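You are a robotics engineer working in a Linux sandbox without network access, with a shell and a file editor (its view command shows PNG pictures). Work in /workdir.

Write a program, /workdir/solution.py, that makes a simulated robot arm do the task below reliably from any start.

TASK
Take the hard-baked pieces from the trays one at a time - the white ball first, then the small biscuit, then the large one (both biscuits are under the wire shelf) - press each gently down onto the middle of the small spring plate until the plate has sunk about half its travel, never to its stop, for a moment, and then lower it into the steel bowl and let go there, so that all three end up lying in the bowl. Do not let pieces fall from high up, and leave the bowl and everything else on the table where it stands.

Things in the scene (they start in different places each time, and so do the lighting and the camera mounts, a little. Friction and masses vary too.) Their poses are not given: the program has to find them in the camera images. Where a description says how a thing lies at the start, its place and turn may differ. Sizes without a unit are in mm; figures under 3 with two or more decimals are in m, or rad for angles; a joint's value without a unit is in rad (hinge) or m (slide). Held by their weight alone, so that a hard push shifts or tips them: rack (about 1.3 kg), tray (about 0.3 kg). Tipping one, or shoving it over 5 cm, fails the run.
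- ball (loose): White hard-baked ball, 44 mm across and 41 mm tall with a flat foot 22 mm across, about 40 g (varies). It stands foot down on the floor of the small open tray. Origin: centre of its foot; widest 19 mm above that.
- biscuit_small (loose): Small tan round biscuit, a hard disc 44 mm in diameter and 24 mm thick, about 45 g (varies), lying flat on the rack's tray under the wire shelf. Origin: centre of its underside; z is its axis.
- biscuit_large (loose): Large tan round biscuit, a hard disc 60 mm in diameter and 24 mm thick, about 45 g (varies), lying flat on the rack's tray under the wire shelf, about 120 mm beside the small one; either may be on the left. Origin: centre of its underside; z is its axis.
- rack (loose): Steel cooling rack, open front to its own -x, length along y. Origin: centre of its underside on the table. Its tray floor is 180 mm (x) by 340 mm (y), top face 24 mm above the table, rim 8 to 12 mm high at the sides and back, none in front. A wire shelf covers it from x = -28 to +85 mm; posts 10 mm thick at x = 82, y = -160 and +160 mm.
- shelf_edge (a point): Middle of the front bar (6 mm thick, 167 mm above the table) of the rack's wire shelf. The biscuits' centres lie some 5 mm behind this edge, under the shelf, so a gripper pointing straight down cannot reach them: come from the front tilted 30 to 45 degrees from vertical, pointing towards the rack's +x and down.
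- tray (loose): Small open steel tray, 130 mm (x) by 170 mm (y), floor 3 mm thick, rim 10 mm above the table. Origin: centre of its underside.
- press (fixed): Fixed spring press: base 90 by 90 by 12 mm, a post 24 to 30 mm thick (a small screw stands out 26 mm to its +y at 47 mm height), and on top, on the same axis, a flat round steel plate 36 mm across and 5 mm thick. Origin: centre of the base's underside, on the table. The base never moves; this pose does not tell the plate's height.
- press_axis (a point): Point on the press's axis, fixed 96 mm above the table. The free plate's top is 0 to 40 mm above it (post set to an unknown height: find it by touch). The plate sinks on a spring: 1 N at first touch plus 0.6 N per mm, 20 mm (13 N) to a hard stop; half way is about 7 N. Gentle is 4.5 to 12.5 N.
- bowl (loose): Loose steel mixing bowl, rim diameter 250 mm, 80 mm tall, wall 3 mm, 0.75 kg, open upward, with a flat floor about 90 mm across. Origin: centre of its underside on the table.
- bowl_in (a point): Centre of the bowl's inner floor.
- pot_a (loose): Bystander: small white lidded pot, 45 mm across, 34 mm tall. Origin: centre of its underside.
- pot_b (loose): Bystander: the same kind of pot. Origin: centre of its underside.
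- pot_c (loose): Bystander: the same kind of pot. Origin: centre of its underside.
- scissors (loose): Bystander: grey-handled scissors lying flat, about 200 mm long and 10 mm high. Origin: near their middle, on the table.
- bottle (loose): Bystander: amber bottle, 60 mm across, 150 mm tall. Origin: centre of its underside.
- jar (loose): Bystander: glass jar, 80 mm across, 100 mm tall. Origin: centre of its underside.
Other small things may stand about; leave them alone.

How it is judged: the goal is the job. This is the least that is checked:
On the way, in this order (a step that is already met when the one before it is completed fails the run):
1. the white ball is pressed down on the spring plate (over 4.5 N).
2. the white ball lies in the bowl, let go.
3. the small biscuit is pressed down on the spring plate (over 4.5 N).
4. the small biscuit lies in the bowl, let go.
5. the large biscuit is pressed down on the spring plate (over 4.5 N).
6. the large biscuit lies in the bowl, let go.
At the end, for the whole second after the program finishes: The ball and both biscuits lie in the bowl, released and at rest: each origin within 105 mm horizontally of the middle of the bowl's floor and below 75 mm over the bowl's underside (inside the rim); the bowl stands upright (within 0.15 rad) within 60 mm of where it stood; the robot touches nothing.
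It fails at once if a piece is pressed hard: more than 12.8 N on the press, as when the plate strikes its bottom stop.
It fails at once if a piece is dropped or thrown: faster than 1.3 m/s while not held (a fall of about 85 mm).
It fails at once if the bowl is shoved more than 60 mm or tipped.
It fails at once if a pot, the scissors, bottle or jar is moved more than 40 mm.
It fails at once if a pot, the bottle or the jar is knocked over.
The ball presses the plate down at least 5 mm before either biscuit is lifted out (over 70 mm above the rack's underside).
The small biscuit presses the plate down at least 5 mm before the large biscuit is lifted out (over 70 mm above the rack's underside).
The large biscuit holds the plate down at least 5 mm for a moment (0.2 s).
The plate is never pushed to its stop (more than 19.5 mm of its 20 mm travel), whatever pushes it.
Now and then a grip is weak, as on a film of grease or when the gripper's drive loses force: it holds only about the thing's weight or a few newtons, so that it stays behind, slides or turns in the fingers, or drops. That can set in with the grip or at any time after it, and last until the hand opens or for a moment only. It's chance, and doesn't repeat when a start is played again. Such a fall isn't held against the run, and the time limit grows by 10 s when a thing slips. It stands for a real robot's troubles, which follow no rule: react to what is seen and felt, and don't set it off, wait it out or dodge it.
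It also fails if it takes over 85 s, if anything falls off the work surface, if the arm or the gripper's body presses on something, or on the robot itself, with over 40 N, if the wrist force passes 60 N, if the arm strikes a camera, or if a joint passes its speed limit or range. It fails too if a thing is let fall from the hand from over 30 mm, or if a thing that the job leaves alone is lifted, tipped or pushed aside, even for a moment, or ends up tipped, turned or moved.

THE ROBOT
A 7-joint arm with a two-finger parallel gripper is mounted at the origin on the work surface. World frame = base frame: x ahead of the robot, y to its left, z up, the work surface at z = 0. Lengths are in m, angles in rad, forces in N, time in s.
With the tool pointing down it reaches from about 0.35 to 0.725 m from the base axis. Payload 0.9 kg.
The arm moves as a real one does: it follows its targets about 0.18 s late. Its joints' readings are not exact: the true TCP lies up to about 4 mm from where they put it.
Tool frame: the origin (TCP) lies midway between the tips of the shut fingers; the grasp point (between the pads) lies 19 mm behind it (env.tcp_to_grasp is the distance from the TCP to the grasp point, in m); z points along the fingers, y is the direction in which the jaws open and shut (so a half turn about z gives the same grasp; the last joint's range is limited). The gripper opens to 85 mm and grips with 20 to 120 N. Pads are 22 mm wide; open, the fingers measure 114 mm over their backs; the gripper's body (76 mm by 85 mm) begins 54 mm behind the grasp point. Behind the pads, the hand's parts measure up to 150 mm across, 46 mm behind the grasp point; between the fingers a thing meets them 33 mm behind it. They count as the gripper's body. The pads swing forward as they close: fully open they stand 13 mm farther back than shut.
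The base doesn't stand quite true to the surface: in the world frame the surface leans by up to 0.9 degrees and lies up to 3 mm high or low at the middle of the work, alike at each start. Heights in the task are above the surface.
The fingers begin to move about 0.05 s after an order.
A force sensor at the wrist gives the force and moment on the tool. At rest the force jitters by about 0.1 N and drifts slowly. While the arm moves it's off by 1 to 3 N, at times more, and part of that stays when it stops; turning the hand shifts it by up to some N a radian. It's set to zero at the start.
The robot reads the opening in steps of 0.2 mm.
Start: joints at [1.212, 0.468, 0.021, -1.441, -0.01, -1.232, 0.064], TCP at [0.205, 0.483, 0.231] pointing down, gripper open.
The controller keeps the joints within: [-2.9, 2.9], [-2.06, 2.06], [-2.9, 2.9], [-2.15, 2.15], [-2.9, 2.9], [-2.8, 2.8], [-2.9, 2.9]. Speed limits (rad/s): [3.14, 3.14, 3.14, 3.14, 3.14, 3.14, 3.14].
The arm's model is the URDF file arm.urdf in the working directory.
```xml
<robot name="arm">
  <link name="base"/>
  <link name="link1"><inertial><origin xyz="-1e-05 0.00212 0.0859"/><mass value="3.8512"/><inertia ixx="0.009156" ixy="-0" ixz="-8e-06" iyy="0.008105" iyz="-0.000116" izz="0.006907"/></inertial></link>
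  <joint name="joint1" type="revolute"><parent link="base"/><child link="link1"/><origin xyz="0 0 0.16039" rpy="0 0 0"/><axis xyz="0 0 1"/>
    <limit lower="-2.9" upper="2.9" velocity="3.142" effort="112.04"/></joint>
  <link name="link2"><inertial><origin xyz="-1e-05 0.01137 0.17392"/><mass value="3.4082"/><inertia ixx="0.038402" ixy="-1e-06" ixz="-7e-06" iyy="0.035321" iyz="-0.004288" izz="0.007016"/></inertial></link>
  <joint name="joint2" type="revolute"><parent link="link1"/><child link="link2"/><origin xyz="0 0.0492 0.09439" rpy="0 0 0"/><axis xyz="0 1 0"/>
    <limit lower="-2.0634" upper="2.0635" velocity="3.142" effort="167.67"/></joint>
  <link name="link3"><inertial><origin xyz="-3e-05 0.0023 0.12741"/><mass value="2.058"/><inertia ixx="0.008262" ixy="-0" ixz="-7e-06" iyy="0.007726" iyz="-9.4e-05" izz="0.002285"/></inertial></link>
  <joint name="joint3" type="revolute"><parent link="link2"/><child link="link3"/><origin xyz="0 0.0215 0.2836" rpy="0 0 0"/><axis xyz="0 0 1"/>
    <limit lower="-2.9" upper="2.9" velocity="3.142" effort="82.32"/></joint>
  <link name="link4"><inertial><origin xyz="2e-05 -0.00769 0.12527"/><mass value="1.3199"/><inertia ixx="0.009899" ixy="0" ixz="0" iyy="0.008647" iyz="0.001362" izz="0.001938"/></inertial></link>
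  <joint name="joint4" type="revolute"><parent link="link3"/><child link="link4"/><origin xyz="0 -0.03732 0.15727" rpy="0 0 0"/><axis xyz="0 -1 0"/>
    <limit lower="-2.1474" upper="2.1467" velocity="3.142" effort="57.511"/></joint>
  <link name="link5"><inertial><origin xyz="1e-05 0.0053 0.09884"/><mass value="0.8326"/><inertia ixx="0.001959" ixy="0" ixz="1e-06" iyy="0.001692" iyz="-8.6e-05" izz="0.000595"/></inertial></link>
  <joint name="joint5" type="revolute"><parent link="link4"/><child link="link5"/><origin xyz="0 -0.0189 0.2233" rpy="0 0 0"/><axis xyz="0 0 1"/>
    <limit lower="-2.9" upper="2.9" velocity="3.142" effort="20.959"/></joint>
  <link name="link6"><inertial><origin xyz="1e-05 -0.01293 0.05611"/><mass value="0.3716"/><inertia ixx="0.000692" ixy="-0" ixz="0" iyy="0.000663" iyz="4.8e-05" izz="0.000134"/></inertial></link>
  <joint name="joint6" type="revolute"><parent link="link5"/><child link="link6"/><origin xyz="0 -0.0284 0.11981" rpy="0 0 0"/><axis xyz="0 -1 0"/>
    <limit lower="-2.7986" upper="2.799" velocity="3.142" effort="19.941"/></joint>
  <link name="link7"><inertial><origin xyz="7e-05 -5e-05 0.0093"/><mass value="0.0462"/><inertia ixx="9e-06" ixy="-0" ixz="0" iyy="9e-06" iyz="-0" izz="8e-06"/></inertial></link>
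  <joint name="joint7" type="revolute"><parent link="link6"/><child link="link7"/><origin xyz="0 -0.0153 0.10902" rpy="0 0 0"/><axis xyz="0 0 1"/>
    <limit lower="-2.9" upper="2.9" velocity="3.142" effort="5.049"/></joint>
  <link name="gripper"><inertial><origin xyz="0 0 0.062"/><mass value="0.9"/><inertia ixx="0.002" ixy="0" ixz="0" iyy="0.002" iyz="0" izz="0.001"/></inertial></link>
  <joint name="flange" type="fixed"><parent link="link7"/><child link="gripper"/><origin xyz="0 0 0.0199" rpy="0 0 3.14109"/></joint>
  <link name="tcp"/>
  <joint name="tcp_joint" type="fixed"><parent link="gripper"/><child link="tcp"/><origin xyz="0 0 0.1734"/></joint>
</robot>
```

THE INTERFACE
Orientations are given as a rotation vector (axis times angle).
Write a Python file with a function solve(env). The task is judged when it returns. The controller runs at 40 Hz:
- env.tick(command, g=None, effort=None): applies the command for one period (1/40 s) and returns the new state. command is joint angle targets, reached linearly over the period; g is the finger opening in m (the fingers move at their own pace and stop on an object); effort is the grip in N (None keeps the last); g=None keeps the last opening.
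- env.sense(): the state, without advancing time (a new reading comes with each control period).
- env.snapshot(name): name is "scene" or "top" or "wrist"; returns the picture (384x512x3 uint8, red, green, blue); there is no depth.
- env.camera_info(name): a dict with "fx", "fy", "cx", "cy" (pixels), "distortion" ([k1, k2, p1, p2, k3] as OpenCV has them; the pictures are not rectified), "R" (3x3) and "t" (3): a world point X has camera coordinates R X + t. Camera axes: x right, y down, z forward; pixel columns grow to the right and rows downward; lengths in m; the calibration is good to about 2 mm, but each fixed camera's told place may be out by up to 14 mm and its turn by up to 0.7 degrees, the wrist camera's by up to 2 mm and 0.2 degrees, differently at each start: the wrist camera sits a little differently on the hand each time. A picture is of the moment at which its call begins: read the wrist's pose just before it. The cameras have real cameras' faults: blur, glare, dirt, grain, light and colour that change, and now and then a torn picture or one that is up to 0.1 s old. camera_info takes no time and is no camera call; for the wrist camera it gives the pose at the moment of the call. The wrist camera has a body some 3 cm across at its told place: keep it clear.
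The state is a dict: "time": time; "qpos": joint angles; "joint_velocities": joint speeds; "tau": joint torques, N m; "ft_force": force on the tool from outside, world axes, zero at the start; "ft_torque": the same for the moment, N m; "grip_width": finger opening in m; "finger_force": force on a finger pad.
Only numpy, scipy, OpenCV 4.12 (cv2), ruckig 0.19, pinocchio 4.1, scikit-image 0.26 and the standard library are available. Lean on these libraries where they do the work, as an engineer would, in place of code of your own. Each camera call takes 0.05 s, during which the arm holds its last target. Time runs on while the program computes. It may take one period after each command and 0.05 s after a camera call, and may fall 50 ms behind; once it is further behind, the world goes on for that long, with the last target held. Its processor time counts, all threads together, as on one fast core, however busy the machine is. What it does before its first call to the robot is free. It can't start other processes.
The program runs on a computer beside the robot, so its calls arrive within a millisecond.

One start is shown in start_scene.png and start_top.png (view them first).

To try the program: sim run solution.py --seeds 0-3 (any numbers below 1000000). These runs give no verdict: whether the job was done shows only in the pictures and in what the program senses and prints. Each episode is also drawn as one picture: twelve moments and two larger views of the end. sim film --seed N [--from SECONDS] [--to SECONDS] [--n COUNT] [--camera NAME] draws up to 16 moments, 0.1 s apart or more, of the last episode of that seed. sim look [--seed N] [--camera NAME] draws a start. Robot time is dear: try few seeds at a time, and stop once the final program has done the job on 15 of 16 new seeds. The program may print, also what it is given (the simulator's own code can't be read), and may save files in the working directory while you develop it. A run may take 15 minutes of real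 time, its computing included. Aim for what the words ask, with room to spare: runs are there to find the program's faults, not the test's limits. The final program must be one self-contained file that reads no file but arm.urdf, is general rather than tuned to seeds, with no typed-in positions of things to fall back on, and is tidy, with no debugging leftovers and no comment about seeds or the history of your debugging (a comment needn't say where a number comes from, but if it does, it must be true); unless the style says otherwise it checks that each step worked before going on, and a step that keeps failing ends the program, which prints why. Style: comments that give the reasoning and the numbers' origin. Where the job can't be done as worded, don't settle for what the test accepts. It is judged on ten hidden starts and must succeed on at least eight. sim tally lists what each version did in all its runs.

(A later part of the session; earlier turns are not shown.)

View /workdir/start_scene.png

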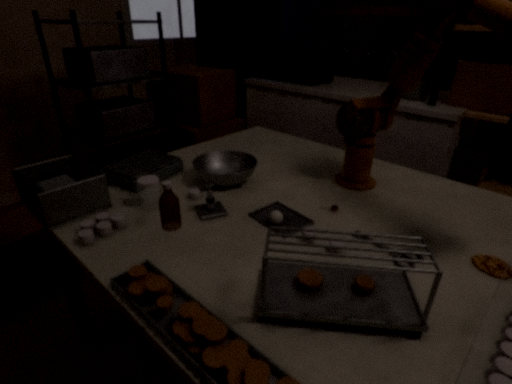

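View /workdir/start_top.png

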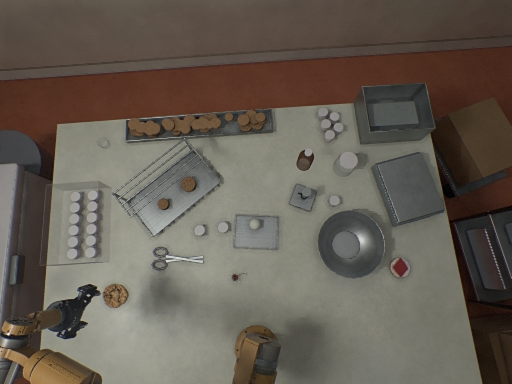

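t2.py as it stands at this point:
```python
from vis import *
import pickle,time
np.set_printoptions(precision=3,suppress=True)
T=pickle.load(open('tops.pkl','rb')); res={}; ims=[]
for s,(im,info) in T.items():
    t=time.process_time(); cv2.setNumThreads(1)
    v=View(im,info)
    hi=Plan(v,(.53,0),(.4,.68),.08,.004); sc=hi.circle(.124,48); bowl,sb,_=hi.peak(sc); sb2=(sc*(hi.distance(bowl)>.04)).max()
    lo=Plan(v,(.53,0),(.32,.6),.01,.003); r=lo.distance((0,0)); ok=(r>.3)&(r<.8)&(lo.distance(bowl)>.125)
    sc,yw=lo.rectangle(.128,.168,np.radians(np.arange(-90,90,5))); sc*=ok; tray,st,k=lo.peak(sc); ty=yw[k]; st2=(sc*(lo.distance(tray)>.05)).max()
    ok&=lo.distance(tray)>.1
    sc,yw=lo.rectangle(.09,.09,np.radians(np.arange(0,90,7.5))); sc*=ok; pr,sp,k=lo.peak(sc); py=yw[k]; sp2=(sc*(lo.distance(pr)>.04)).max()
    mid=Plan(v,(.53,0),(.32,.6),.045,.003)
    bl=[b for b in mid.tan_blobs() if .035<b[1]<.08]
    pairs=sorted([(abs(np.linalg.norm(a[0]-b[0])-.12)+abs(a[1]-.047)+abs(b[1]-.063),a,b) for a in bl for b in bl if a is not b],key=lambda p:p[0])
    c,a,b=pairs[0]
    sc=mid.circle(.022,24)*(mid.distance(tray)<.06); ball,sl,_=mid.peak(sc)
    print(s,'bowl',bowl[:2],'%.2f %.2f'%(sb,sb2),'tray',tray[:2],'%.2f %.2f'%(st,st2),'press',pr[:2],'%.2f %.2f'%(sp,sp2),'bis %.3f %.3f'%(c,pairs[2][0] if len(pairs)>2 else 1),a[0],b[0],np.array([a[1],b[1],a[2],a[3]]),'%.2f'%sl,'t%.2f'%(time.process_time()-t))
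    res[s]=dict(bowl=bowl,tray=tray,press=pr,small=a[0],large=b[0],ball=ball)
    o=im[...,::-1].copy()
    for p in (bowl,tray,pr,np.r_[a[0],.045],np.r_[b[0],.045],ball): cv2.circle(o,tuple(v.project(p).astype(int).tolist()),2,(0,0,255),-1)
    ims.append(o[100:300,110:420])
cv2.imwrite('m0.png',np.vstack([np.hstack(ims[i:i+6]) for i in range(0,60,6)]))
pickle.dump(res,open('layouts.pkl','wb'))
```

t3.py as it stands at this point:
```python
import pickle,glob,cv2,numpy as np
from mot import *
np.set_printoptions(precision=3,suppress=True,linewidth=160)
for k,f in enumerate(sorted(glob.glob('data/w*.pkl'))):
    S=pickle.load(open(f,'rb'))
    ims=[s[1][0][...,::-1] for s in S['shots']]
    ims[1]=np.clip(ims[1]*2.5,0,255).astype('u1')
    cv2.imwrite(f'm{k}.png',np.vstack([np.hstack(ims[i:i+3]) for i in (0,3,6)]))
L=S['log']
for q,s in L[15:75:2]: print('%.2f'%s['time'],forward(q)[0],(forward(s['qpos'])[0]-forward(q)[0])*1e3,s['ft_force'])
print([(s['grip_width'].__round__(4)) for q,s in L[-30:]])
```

```bash
cd /workdir; cat > part1.py <<'E'
"""Press the ball, the small biscuit and the large biscuit on the spring plate, one after the
other, and lay each in the bowl.

The top camera gives a rough map (its told pose can be out by 3 cm at the table); the wrist
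camera measures each thing again from close by; the heights of the plate and of the bowl's floor
are found by touch. Steel looks lighter or darker than the table as the light falls, so steel
things and the ball are found by their outlines, and only the biscuits and the bottle by colour.

Units are m, rad, N and s. Sizes of things and of the hand are those of the task description
unless a comment says otherwise. A hand pose is (x, y, z, yaw, tilt): the TCP's place, the
heading towards which the fingers lean, and their angle from straight down. The jaws always
close horizontally, and the wrist camera is on the side of the heading.
"""
from dataclasses import dataclass, field

import cv2
import numpy as np
import pinocchio as pin
from scipy import ndimage

cv2.setNumThreads(1)    # the processor time of all threads counts as robot time

DT = 1 / 40
UP = np.array([0.0, 0.0, 1.0])

RACK_FLOOR, TRAY_FLOOR, BOWL_FLOOR = 0.024, 0.003, 0.003
BOWL_RADIUS, BOWL_HEIGHT, BOWL_FLOOR_RADIUS = 0.125, 0.080, 0.045
PRESS_BASE, PRESS_BASE_TOP = 0.090, 0.012
PLATE_LOWEST, PLATE_HIGHEST = 0.096, 0.136
PRELOAD, SPRING, HALF_TRAVEL = 1.0, 600.0, 0.010
PRESS_FORCE = PRELOAD + SPRING * HALF_TRAVEL
REACH = 0.78            # nothing farther from the base can be worked on, even with a tilted hand


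class Failure(Exception):
    """The job cannot go on."""


class Retry(Exception):
    """A step went wrong in a way that another try can mend."""


class Dropped(Retry):
    """The piece is no longer in the hand."""


class Slipped(Retry):
    """The piece is still in the hand, but has slid or turned in it."""


@dataclass
class Piece:
    name: str
    radius: float
    below: float                # from the centre (the ball's widest circle) down to the underside
    is_ball: bool = False
    centre: np.ndarray = None   # where it was last seen or held
    axis: np.ndarray = field(default_factory=UP.copy)
    pressed: bool = False

    def extent(self, direction, axis):
        """Offsets from the centre to the points farthest along each of the unit directions."""
        if self.is_ball:
            return self.radius * direction
        along = (direction @ axis)[..., None]
        return self.radius * unit(direction - along * axis) + self.below * np.sign(along) * axis


def unit(v):
    return v / (np.linalg.norm(v, axis=-1, keepdims=True) + 1e-12)


def heading(yaw):
    return np.stack([np.cos(yaw), np.sin(yaw), np.zeros_like(yaw)], -1)


def bearing(point):
    return np.arctan2(point[1], point[0])


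def apart(a, b):
    """Horizontal distance."""
    a, b = np.asarray(a), np.asarray(b)
    return np.hypot(a[..., 0] - b[..., 0], a[..., 1] - b[..., 1])


def at_height(point, z):
    return np.array([point[0], point[1], z])


# ------------------------------------------------------------------------------------ pictures

class View:
    """A picture and the camera that took it."""

    def __init__(self, image, info):
        self.info = info
        self.R, self.t = np.asarray(info["R"], float), np.asarray(info["t"], float)
        self.eye = -self.R.T @ self.t
        # In the logarithm, contrasts do not depend on the exposure; the offset keeps the grain
        # in dark parts from counting as contrast.
        self.log = np.log(image.astype(np.float32) + 12)

    def project(self, points):
        c = np.asarray(points) @ self.R.T + self.t
        depth = np.maximum(c[..., 2], 1e-3)
        x, y = c[..., 0] / depth, c[..., 1] / depth
        k1, k2, p1, p2, k3 = self.info["distortion"]
        r2 = np.minimum(x * x + y * y, 1.3)     # the polynomial is no good outside the picture
        gain = 1 + r2 * (k1 + r2 * (k2 + r2 * k3))
        u = x * gain + 2 * p1 * x * y + p2 * (r2 + 2 * x * x)
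        v = y * gain + 2 * p2 * x * y + p1 * (r2 + 2 * y * y)
        return np.stack([u * self.info["fx"] + self.info["cx"],
                         v * self.info["fy"] + self.info["cy"]], -1)

    def sample(self, pixels):
        return cv2.remap(self.log, pixels.astype(np.float32), None, cv2.INTER_LINEAR,
                         borderMode=cv2.BORDER_REPLICATE)

    def slide(self, point, z):
        """The point at height z that this camera sees in the same direction as `point`."""
        return self.eye + (point - self.eye) * (z - self.eye[2]) / (point[2] - self.eye[2])


class Plan:
    """A picture redrawn on a level grid through `centre`. Outlines at that height have their
    true shape and size in it, so they can be searched for without searching over scale."""

    DIRECTIONS = 24

    def __init__(self, view, centre, half, cell):
        self.cell = cell
        nx, ny = np.round(np.broadcast_to(half, 2) / cell).astype(int)
        x, y = np.meshgrid(np.arange(-nx, nx + 1) * cell, np.arange(-ny, ny + 1) * cell)
        self.points = np.stack([x, y, np.zeros_like(x)], -1) + centre
        self.log = view.sample(view.project(self.points))
        smooth = cv2.GaussianBlur(self.log, (0, 0), 0.8)
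        gx = cv2.Sobel(smooth, cv2.CV_32F, 1, 0, scale=1 / 8)
        gy = cv2.Sobel(smooth, cv2.CV_32F, 0, 1, scale=1 / 8)
        mean = np.full((1, 3), 1 / 3, np.float32)
        xx, xy, yy = (cv2.transform(g, mean) for g in (gx * gx, gx * gy, gy * gy))
        grain = np.float32(2.0 * np.sqrt(np.median(xx + yy)) + 0.003)
        # For each direction, how clear an edge faces it (0 to 1). The measure saturates, so that
        # a faint whole outline beats a bright piece of one.
        self.edges = []
        for angle in np.arange(self.DIRECTIONS) * np.pi / self.DIRECTIONS:
            c, s = np.float32(np.cos(angle)), np.float32(np.sin(angle))
            across = np.abs(c * c * xx + 2 * c * s * xy + s * s * yy)
            along = np.abs(xx + yy - across)
            edge = np.maximum(np.sqrt(across) - 1.5 * np.sqrt(along), 0)
            self.edges.append(edge / (edge + grain))

    def outline(self, offsets, normals):
        """For each cell, the mean edge clarity at the offsets from it."""
        pad = int(np.abs(offsets).max() / self.cell) + 2
        h, w = self.log.shape[:2]
        total = np.zeros((h + 2 * pad, w + 2 * pad), np.float32)
        for (i, j, _), normal in zip(np.round(offsets / self.cell).astype(int), normals):
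            k = round(normal * self.DIRECTIONS / np.pi) % self.DIRECTIONS
            total[pad - j:pad - j + h, pad - i:pad - i + w] += self.edges[k]
        return total[pad:-pad, pad:-pad] / len(offsets)

    def circle(self, radius):
        angles = np.arange(48) * np.pi / 24
        return self.outline(radius * heading(angles), angles)

    def rectangle(self, size, yaws):
        """Best score and yaw for each cell. The sides' scores are multiplied: all must be there."""
        scores = np.ones((len(yaws), *self.log.shape[:2]), np.float32)
        for score, yaw in zip(scores, yaws):
            for offsets, normal in rectangle_sides(size, yaw, 8):
                score *= self.outline(offsets, [normal] * len(offsets)) + 0.1
        return scores.max(0) ** 0.25 - 0.1, yaws[scores.argmax(0)]

    def warmth(self, against):
        """Red over another colour channel, relative to the grey table or steel around."""
        ratio = cv2.GaussianBlur(self.log[..., 0] - self.log[..., against], (0, 0), 1)
        return ratio - np.median(ratio)

    def peaks(self, score, count, spacing):
        """The best cells, at least `spacing` apart, as (point, score, index)."""
        score, found = score.copy(), []
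        for _ in range(count):
            index = np.unravel_index(np.argmax(score), score.shape)
            found.append((self.points[index].copy(), float(score[index]), index))
            score[apart(self.points, self.points[index]) < spacing] = -np.inf
        return found

    def tan_discs(self, allowed=True):
        """Biscuit-coloured spots as (centre, diameter). In sample pictures the biscuits' red over
        blue was 0.3 to 0.6 above the background's; each spot is cut at half its own level."""
        tan = self.warmth(2)
        blurred = cv2.GaussianBlur(tan, (0, 0), 0.008 / self.cell)
        discs = []
        for _, level, index in self.peaks(blurred * allowed, 8, 0.045):
            labels, _ = ndimage.label(tan > level / 2)
            spot = labels == labels[index]
            diameter = 2 * self.cell * np.sqrt(spot.sum() / np.pi)
            if level > 0.15 and labels[index] and 0.03 < diameter < 0.085:
                discs.append((self.points[spot].mean(0), diameter))
        return discs


def rectangle_sides(size, yaw, count):
    """For each side, points along it (short of the corners) and the angle of its normal."""
    for k in range(4):
        normal = yaw + k * np.pi / 2
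        along = np.linspace(-0.42, 0.42, count)[:, None] * size[1 - k % 2]
        yield size[k % 2] / 2 * heading(normal) + along * heading(normal + np.pi / 2), normal


def fit_outline(views, outline, guess, spread, tan=False, windows=(6, 4, 3, 2, 2)):
    """Fit a model to the edges in the views, to a fraction of a pixel.

    outline(params, eye) gives points on the model's outline and the outward normals there.
    `spread` is how far each parameter may plausibly lie from `guess`. With `tan` the edge sought
    is the one from biscuit colour to grey, which shadows and glints do not have. Returns the
    parameters and the share of the outline that lies on an edge in the worst view.
    """
    guess, spread = np.asarray(guess, float), np.asarray(spread, float)
    params = guess.copy()
    nudges = np.diag(spread) * 1e-3
    for window in windows:
        steps = np.arange(-window - 1, window + 1.1, 0.5)
        rows, errors, shares = [np.eye(len(guess))], [(guess - params) / spread], []
        for view in views:
            points, outward = outline(params, view.eye)
            pixels = view.project(points)
            tangent = np.cross(outward, points - view.eye)
            along = unit(view.project(points + 1e-3 * unit(tangent)) - pixels)
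            normal = np.stack([along[:, 1], -along[:, 0]], -1)
            normal *= np.sign(np.sum(normal * (view.project(points + 1e-3 * outward) - pixels),
                                     -1, keepdims=True))
            scan = pixels[:, None] + steps[:, None] * normal[:, None]
            profile = np.mean([view.sample(scan + k * along[:, None]) for k in (-1.5, 0, 1.5)], 0)
            slope = ndimage.gaussian_filter1d(profile, 2, axis=1, order=1)[:, 2:-2] * 2
            strength = slope[..., 2] - slope[..., 0] if tan else np.sqrt(np.mean(slope ** 2, -1))
            best = np.argmax(strength * (1 - 0.3 * (steps[2:-2] / window) ** 2), 1)
            offset, strength = steps[2:-2][best], strength[np.arange(len(best)), best]
            seen = (strength > 0.008) & np.all((pixels > 2) & (pixels < [509, 381]), -1)
            weight = seen / np.sqrt(1 + (2.5 * offset / window) ** 2) * 0.5
            jacobian = np.stack([np.sum((view.project(outline(params + d, view.eye)[0]) - pixels)
                                        * normal, -1) for d in nudges], -1) / 1e-3
            rows.append(weight[:, None] * jacobian)
            errors.append(weight * offset)
            shares.append(np.mean(seen & (np.abs(offset) <= 1.5)))
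        params += spread * np.linalg.lstsq(np.vstack(rows), np.concatenate(errors), rcond=None)[0]
    return params, min(shares)


def piece_outline(piece):
    """Silhouette of a piece. Parameters: centre, and a biscuit's axis."""
    def outline(params, eye):
        centre, axis = params[:3], unit(params[3:6])
        sight = unit(centre - eye)
        side = unit(np.cross(sight, [1.0, 0.0, 0.0]))
        normals = heading(np.arange(48) * np.pi / 24) @ [side, np.cross(sight, side), sight]
        # Seen from close by, the grazing rays fan out, and the silhouette lies nearer the eye.
        normals = unit(normals - sight * piece.radius / np.linalg.norm(centre - eye))
        return centre + piece.extent(normals, axis), normals
    return outline


def bowl_outline(params, eye):
    """The rim's outer edge and the edge of the floor. Parameters: centre of the underside."""
    normals = heading(np.arange(72) * np.pi / 36)
    rim = params + BOWL_RADIUS * normals + BOWL_HEIGHT * UP
    return rim, normals


def press_outline(params, eye):
    """The top edge of the press's base. Parameters: centre of the underside, and yaw."""
    sides = list(rectangle_sides((PRESS_BASE, PRESS_BASE), params[3], 12))
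    points = np.vstack([offsets for offsets, _ in sides]) + params[:3] + PRESS_BASE_TOP * UP
    return points, np.repeat([heading(normal) for _, normal in sides], 12, 0)


def spot_piece(view, piece, guess, reach):
    """Roughly where the view shows the piece within `reach` of the guess, or None."""
    plan = Plan(view, guess, reach + 0.05, 0.0015)
    near = apart(plan.points, guess) < reach
    if piece.is_ball:
        point, score, _ = plan.peaks(plan.circle(piece.radius * 1.02) * near, 1, 0)[0]
        print('   ball score %.2f' % score)
        return point if score > 0.3 else None
    # The silhouette is some 5 mm wider than the biscuit, whose top is nearer than its centre.
    discs = [(abs(diameter - 2 * piece.radius - 0.004), k, centre)
             for k, (centre, diameter) in enumerate(plan.tan_discs(near))]
    print('   discs', [round(d[0],4) for d in discs])
    return min(discs)[2] if discs and min(discs)[0] < 0.009 else None


def survey(top, ball, small, large):
    """Rough map from the top camera. Returns the bowl, the tray with its yaw, likely places of
    the press (best first) and the bystanders as upright cylinders; sets the pieces' centres."""
    middle, half = np.array([REACH / 2 + 0.15, 0, 0]), (0.38, REACH)

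    rims = Plan(top, middle + BOWL_HEIGHT * UP, half, 0.004)
    reachable = apart(rims.points, (0, 0)) < REACH
    bowl, score, _ = rims.peaks(rims.circle(BOWL_RADIUS - 0.001) * reachable, 1, 0)[0]
    if score < 0.3:
        raise Failure("the top camera shows no bowl")

    plan = Plan(top, middle + (RACK_FLOOR + 0.02) * UP, half, 0.003)
    reachable = apart(plan.points, (0, 0)) < REACH
    discs = plan.tan_discs(reachable)
    pairs = [(abs(apart(a, b) - 0.12) + abs(da - 0.046) + abs(db - 0.062), a, b)
             for a, da in discs for b, db in discs if a is not b]
    misfit, small.centre, large.centre = min(pairs, key=lambda p: p[0], default=(1, None, None))
    if misfit > 0.05:
        raise Failure("the top camera shows no pair of biscuits")
    rack = (small.centre + large.centre) / 2
    small.centre[2] = large.centre[2] = RACK_FLOOR + small.below

    low = Plan(top, middle + 0.011 * UP, half, 0.003)
    free = reachable & (apart(low.points, bowl) > BOWL_RADIUS) & (apart(low.points, rack) > 0.17)
    # The ball helps to tell the tray from other rectangles.
    round_score = plan.circle(ball.radius)
    score, yaws = low.rectangle((0.128, 0.168), np.radians(np.arange(-90, 90, 5)))
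    score += 0.5 * ndimage.maximum_filter(round_score, 25)
    tray, ts, index = low.peaks(score * free, 1, 0)[0]
    tray_yaw = yaws[index]
    point = plan.peaks(round_score * (apart(plan.points, tray) < 0.06), 1, 0)[0][0]
    ball.centre = top.slide(point, TRAY_FLOOR + ball.below)

    free &= apart(low.points, tray) > 0.1
    score, _ = low.rectangle((PRESS_BASE, PRESS_BASE), np.radians(np.arange(0, 90, 7.5)))
    presses = [at_height(point, 0) for point, _, _ in low.peaks(score * free, 3, 0.07)]
    DBG.update(press=[p[1] for p in low.peaks(score * free, 3, 0.07)], misfit=misfit, ts=ts)

    # Bystanders may stand out of reach and still be in the hand's way.
    free = (apart(plan.points, bowl) > BOWL_RADIUS) & (apart(plan.points, rack) > 0.12) \
        & (apart(plan.points, tray) > 0.07) & (apart(plan.points, presses[0]) > 0.05) \
        & (apart(plan.points, (0, 0)) < REACH + 0.04)
    bystanders = [(top.slide(point, 0.034), 0.023, 0.034)
                  for point, score, _ in plan.peaks(round_score * free, 5, 0.04) if score > 0.4]
    amber = cv2.GaussianBlur(plan.warmth(1), (0, 0), 4) * (apart(plan.points, rack) > 0.2)
    bystanders.append((top.slide(plan.peaks(amber * free, 1, 0)[0][0], 0.06), 0.035, 0.150))
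    lids = rims.circle(0.041) * (apart(rims.points, bowl) > BOWL_RADIUS) \
        * (apart(rims.points, (0, 0)) < REACH + 0.1)
    bystanders.append((top.slide(rims.peaks(lids, 1, 0)[0][0], 0.1), 0.040, 0.100))
    return at_height(bowl, 0), (at_height(tray, 0), tray_yaw), presses, bystanders
DBG={}
E
cat > t2.py <<'E'
from part1 import *
import pickle,time
np.set_printoptions(precision=3,suppress=True,linewidth=200)
T=pickle.load(open('tops.pkl','rb')); res={}; ims=[]
for s,(im,info) in T.items():
    t=time.process_time()
    v=View(im,info); P=[Piece('b',.022,.019,True),Piece('s',.022,.012),Piece('l',.03,.012)]
    try: bowl,tray,pr,by=survey(v,*P)
    except Failure as e: print(s,e); ims.append(im[90:290,110:420,::-1]); continue
    print(s,np.array(DBG['press']),'%.3f %.2f'%(DBG['misfit'],DBG['ts']),'t%.2f'%(time.process_time()-t),end=' | ' if s%2 else '\n')
    res[s]=(bowl,tray,pr,by,P)
    o=im[...,::-1].copy()
    for p,c in [(bowl,0),(tray[0],0),(pr[0],0),(P[0].centre,1),(P[1].centre,1),(P[2].centre,0)]+[(b[0],2 if b[2]<.05 else 3) for b in by]: cv2.circle(o,tuple(v.project(p).astype(int).tolist()),2,[(0,0,255),(0,255,0),(255,0,0),(255,0,255)][c],-1)
    ims.append(o[90:290,110:420])
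for k in (0,1): cv2.imwrite(f'm{k}.png',np.vstack([np.hstack(ims[i:i+5]) for i in range(30*k,30*k+30,5)]))
pickle.dump(res,open('layouts.pkl','wb'))
E
python t2.py
cat > t4.py <<'E'
from part1 import *
import pickle,time,glob
np.set_printoptions(precision=4,suppress=True,linewidth=200)
for f in sorted(glob.glob('data/w*.pkl')):
    S=pickle.load(open(f,'rb')); V={s[0]:View(np.mean(s[1],0),s[2]) for s in S['shots']}
    P=[Piece('b',.022,.019,True),Piece('s',.022,.012),Piece('l',.03,.012)]
    bowl,tray,pr,by=survey(V['top'],*P); print(f)
    for p,names in zip(P,(('ball','ball2'),('rack','small'),('rack',))):
        for n in names:
            c=spot_piece(V[n],p,p.centre,.05); t=time.time()
            r=fit_outline([V[n]],piece_outline(p),np.r_[c,UP],[.01,.01,.02,1e-3,1e-3,1e-3],not p.is_ball); print(p.name,n,p.centre,c,r[0][:3],r[1],time.time()-t)
        r=fit_outline([V[n] for n in names],piece_outline(p),r[0],[.01,.01,.01,1e-3,1e-3,1e-3],not p.is_ball); print('  both',r[0][:3],r[1])
    pl=Plan(V['press'],pr[0]+.012*UP,.12,.002); sc,y=pl.rectangle((.09,.09),np.radians(np.arange(0,90,5))); pk=pl.peaks(sc,2,.03)
    print('press',pk[0][0],pk[0][1],pk[1][1],fit_outline([V['press']],press_outline,np.r_[pk[0][0][:2],0,y[pk[0][2]]],[.01,.01,.01,.1]))
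    pl=Plan(V['bowl'],bowl+.08*UP,.18,.003); pk=pl.peaks(pl.circle(.124),2,.02)
    print('bowl',pk[0][0],pk[0][1],pk[1][1],fit_outline([V['bowl']],bowl_outline,np.r_[pk[0][0][:2],0],[.01,.01,.01]))
E
python t4.py
```

View /workdir/m0.png

View /workdir/m1.png

```text
10 [0.742 0.546 0.44 ] 0.012 1.18 t0.30
11 [0.509 0.49  0.399] 0.005 1.00 t0.22 | 12 the top camera shows no pair of biscuits
13 the top camera shows no pair of biscuits
14 the top camera shows no pair of biscuits
15 the top camera shows no pair of biscuits
16 [0.598 0.438 0.349] 0.012 0.88 t0.22
17 [0.78  0.547 0.422] 0.002 1.28 t0.21 | 18 [0.526 0.512 0.433] 0.008 1.12 t0.21
19 [0.593 0.542 0.376] 0.011 0.88 t0.21 | 20 [0.492 0.458 0.372] 0.012 0.91 t0.21
21 the top camera shows no pair of biscuits
22 the top camera shows no pair of biscuits
23 the top camera shows no pair of biscuits
24 the top camera shows no pair of biscuits
25 [0.555 0.449 0.381] 0.007 0.90 t0.22 | 26 [0.744 0.512 0.376] 0.002 1.21 t0.21
27 the top camera shows no pair of biscuits
28 [0.621 0.449 0.388] 0.011 0.92 t0.21
29 [0.642 0.461 0.43 ] 0.024 1.05 t0.21 | 30 the top camera shows no pair of biscuits
31 [0.481 0.444 0.341] 0.007 0.84 t0.21 | 32 the top camera shows no pair of biscuits
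33 the top camera shows no pair of biscuits
34 [0.559 0.503 0.39 ] 0.006 1.05 t0.21
35 the top camera shows no pair of biscuits
36 the top camera shows no pair of biscuits
37 the top camera shows no pair of biscuits
38 the top camera shows no pair of biscuits
39 [0.618 0.517 0.386] 0.007 0.88 t0.20 | 40 [0.781 0.534 0.396] 0.002 1.13 t0.21
41 the top camera shows no pair of biscuits
42 the top camera shows no pair of biscuits
43 [0.793 0.529 0.43 ] 0.005 1.28 t0.21 | 44 [0.615 0.551 0.402] 0.011 0.95 t0.20
45 the top camera shows no pair of biscuits
46 the top camera shows no pair of biscuits
47 the top camera shows no pair of biscuits
48 the top camera shows no pair of biscuits
49 the top camera shows no pair of biscuits
50 [0.706 0.522 0.366] 0.003 0.91 t0.21
51 the top camera shows no pair of biscuits
52 [0.628 0.56  0.409] 0.005 1.07 t0.21
53 the top camera shows no pair of biscuits
54 [0.584 0.518 0.407] 0.006 1.01 t0.22
55 [0.528 0.514 0.399] 0.001 0.96 t0.22 | 56 the top camera shows no pair of biscuits
57 [0.548 0.511 0.422] 0.005 1.06 t0.21 | 58 the top camera shows no pair of biscuits
59 the top camera shows no pair of biscuits
60 [0.73  0.538 0.375] 0.011 1.04 t0.21
61 the top camera shows no pair of biscuits
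62 [0.545 0.505 0.399] 0.006 1.04 t0.20
63 the top camera shows no pair of biscuits
64 [0.754 0.504 0.44 ] 0.003 1.20 t0.21
65 [0.391 0.339 0.329] 0.005 0.78 t0.20 | 66 the top camera shows no pair of biscuits
67 [0.608 0.54  0.41 ] 0.010 0.98 t0.21 | 68 [0.622 0.457 0.385] 0.007 0.91 t0.21
69 the top camera shows no pair of biscuits
data/w601865.pkl
   ball score 0.56
b ball [ 0.4105 -0.063   0.022 ] [ 0.4285 -0.039   0.022 ] [ 0.4251 -0.0414  0.0043] 1.0 0.006062984466552734
   ball score 0.52
b ball2 [ 0.4105 -0.063   0.022 ] [ 0.427 -0.042  0.022] [ 0.4269 -0.0423  0.0164] 1.0 0.0055921077728271484
  both [ 0.4265 -0.0422  0.0147] 1.0
   discs [np.float64(0.0042)]
s rack [0.5997 0.2186 0.036 ] [0.5981 0.2241 0.036 ] [0.6027 0.2254 0.0116] 1.0 0.005880594253540039
   discs [np.float64(0.0021)]
s small [0.5997 0.2186 0.036 ] [0.5984 0.2262 0.036 ] [0.6    0.2291 0.0213] 1.0 0.006055593490600586
  both [0.5993 0.2274 0.0249] 1.0
   discs [np.float64(0.0017)]
l rack [0.515  0.3036 0.036 ] [0.5108 0.3087 0.036 ] [0.5105 0.3113 0.023 ] 1.0 0.005924224853515625
  both [0.5106 0.3113 0.0227] 1.0
press [ 0.595 -0.127  0.012] 0.7318850159645081 0.3408360481262207 (array([ 0.5932, -0.127 ,  0.0066,  0.0427]), np.float64(1.0))
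bowl [ 0.416 -0.363  0.08 ] 0.6250389814376831 0.27604708075523376 (array([ 0.4161, -0.3602, -0.0053]), np.float64(0.9861111111111112))
data/w625841.pkl
   ball score 0.62
b ball [ 0.4345 -0.0663  0.022 ] [ 0.4465 -0.0618  0.022 ] [ 0.4441 -0.0608  0.0098] 1.0 0.0064487457275390625
   ball score 0.66
b ball2 [ 0.4345 -0.0663  0.022 ] [ 0.4465 -0.0603  0.022 ] [ 0.4457 -0.0607  0.0178] 1.0 0.006122589111328125
  both [ 0.4452 -0.0607  0.0159] 1.0
   discs [np.float64(0.0015)]
s rack [0.6307 0.2779 0.036 ] [0.623  0.2906 0.036 ] [0.624  0.2942 0.0206] 1.0 0.006636619567871094
   discs [np.float64(0.0008)]
s small [0.6307 0.2779 0.036 ] [0.6262 0.2912 0.036 ] [0.6269 0.2918 0.028 ] 1.0 0.006623744964599609
  both [0.6258 0.2912 0.0304] 1.0
   discs [np.float64(0.0039)]
l rack [0.6677 0.1645 0.036 ] [0.6629 0.1755 0.036 ] [0.6658 0.1753 0.0209] 0.9791666666666666 0.00669550895690918
  both [0.6659 0.1753 0.0197] 1.0
press [ 0.615 -0.144  0.012] 0.8356279730796814 0.33134642243385315 (array([ 0.6172, -0.1448,  0.0038,  0.3913]), np.float64(1.0))
bowl [ 0.435 -0.268  0.08 ] 0.7504045963287354 0.30694952607154846 (array([ 0.4336, -0.2676, -0.0052]), np.float64(1.0))
data/w658964.pkl
   ball score 0.60
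b ball [0.4588 0.0433 0.022 ] [0.4603 0.0388 0.022 ] [0.4586 0.0389 0.0097] 1.0 0.005962371826171875
   ball score 0.55
b ball2 [0.4588 0.0433 0.022 ] [0.4618 0.0388 0.022 ] [0.4602 0.0388 0.0165] 1.0 0.005860090255737305
  both [0.4596 0.0388 0.0144] 1.0
   discs [np.float64(0.006)]
s rack [0.6689 0.2822 0.036 ] [0.6479 0.2661 0.036 ] [0.6528 0.2668 0.0201] 0.9166666666666666 0.0062694549560546875
   discs [np.float64(0.002)]
s small [0.6689 0.2822 0.036 ] [0.6509 0.27   0.036 ] [0.6512 0.2705 0.0279] 1.0 0.006307840347290039
  both [0.6508 0.2696 0.0307] 0.9375
   discs [np.float64(0.0109)]
Traceback (most recent call last):
  File "/workdir/t4.py", line 11, in <module>
    r=fit_outline([V[n]],piece_outline(p),np.r_[c,UP],[.01,.01,.02,1e-3,1e-3,1e-3],not p.is_ball); print(p.name,n,p.centre,c,r[0][:3],r[1],time.time()-t)
  File "/workdir/part1.py", line 225, in fit_outline
    rows, errors, shares = [np.eye(len(guess))], [(guess - params) / spread], []
                                                  ~~~~~~~~~~~~~~~~~^~~~~~~~
ValueError: operands could not be broadcast together with shapes (4,) (6,)
```

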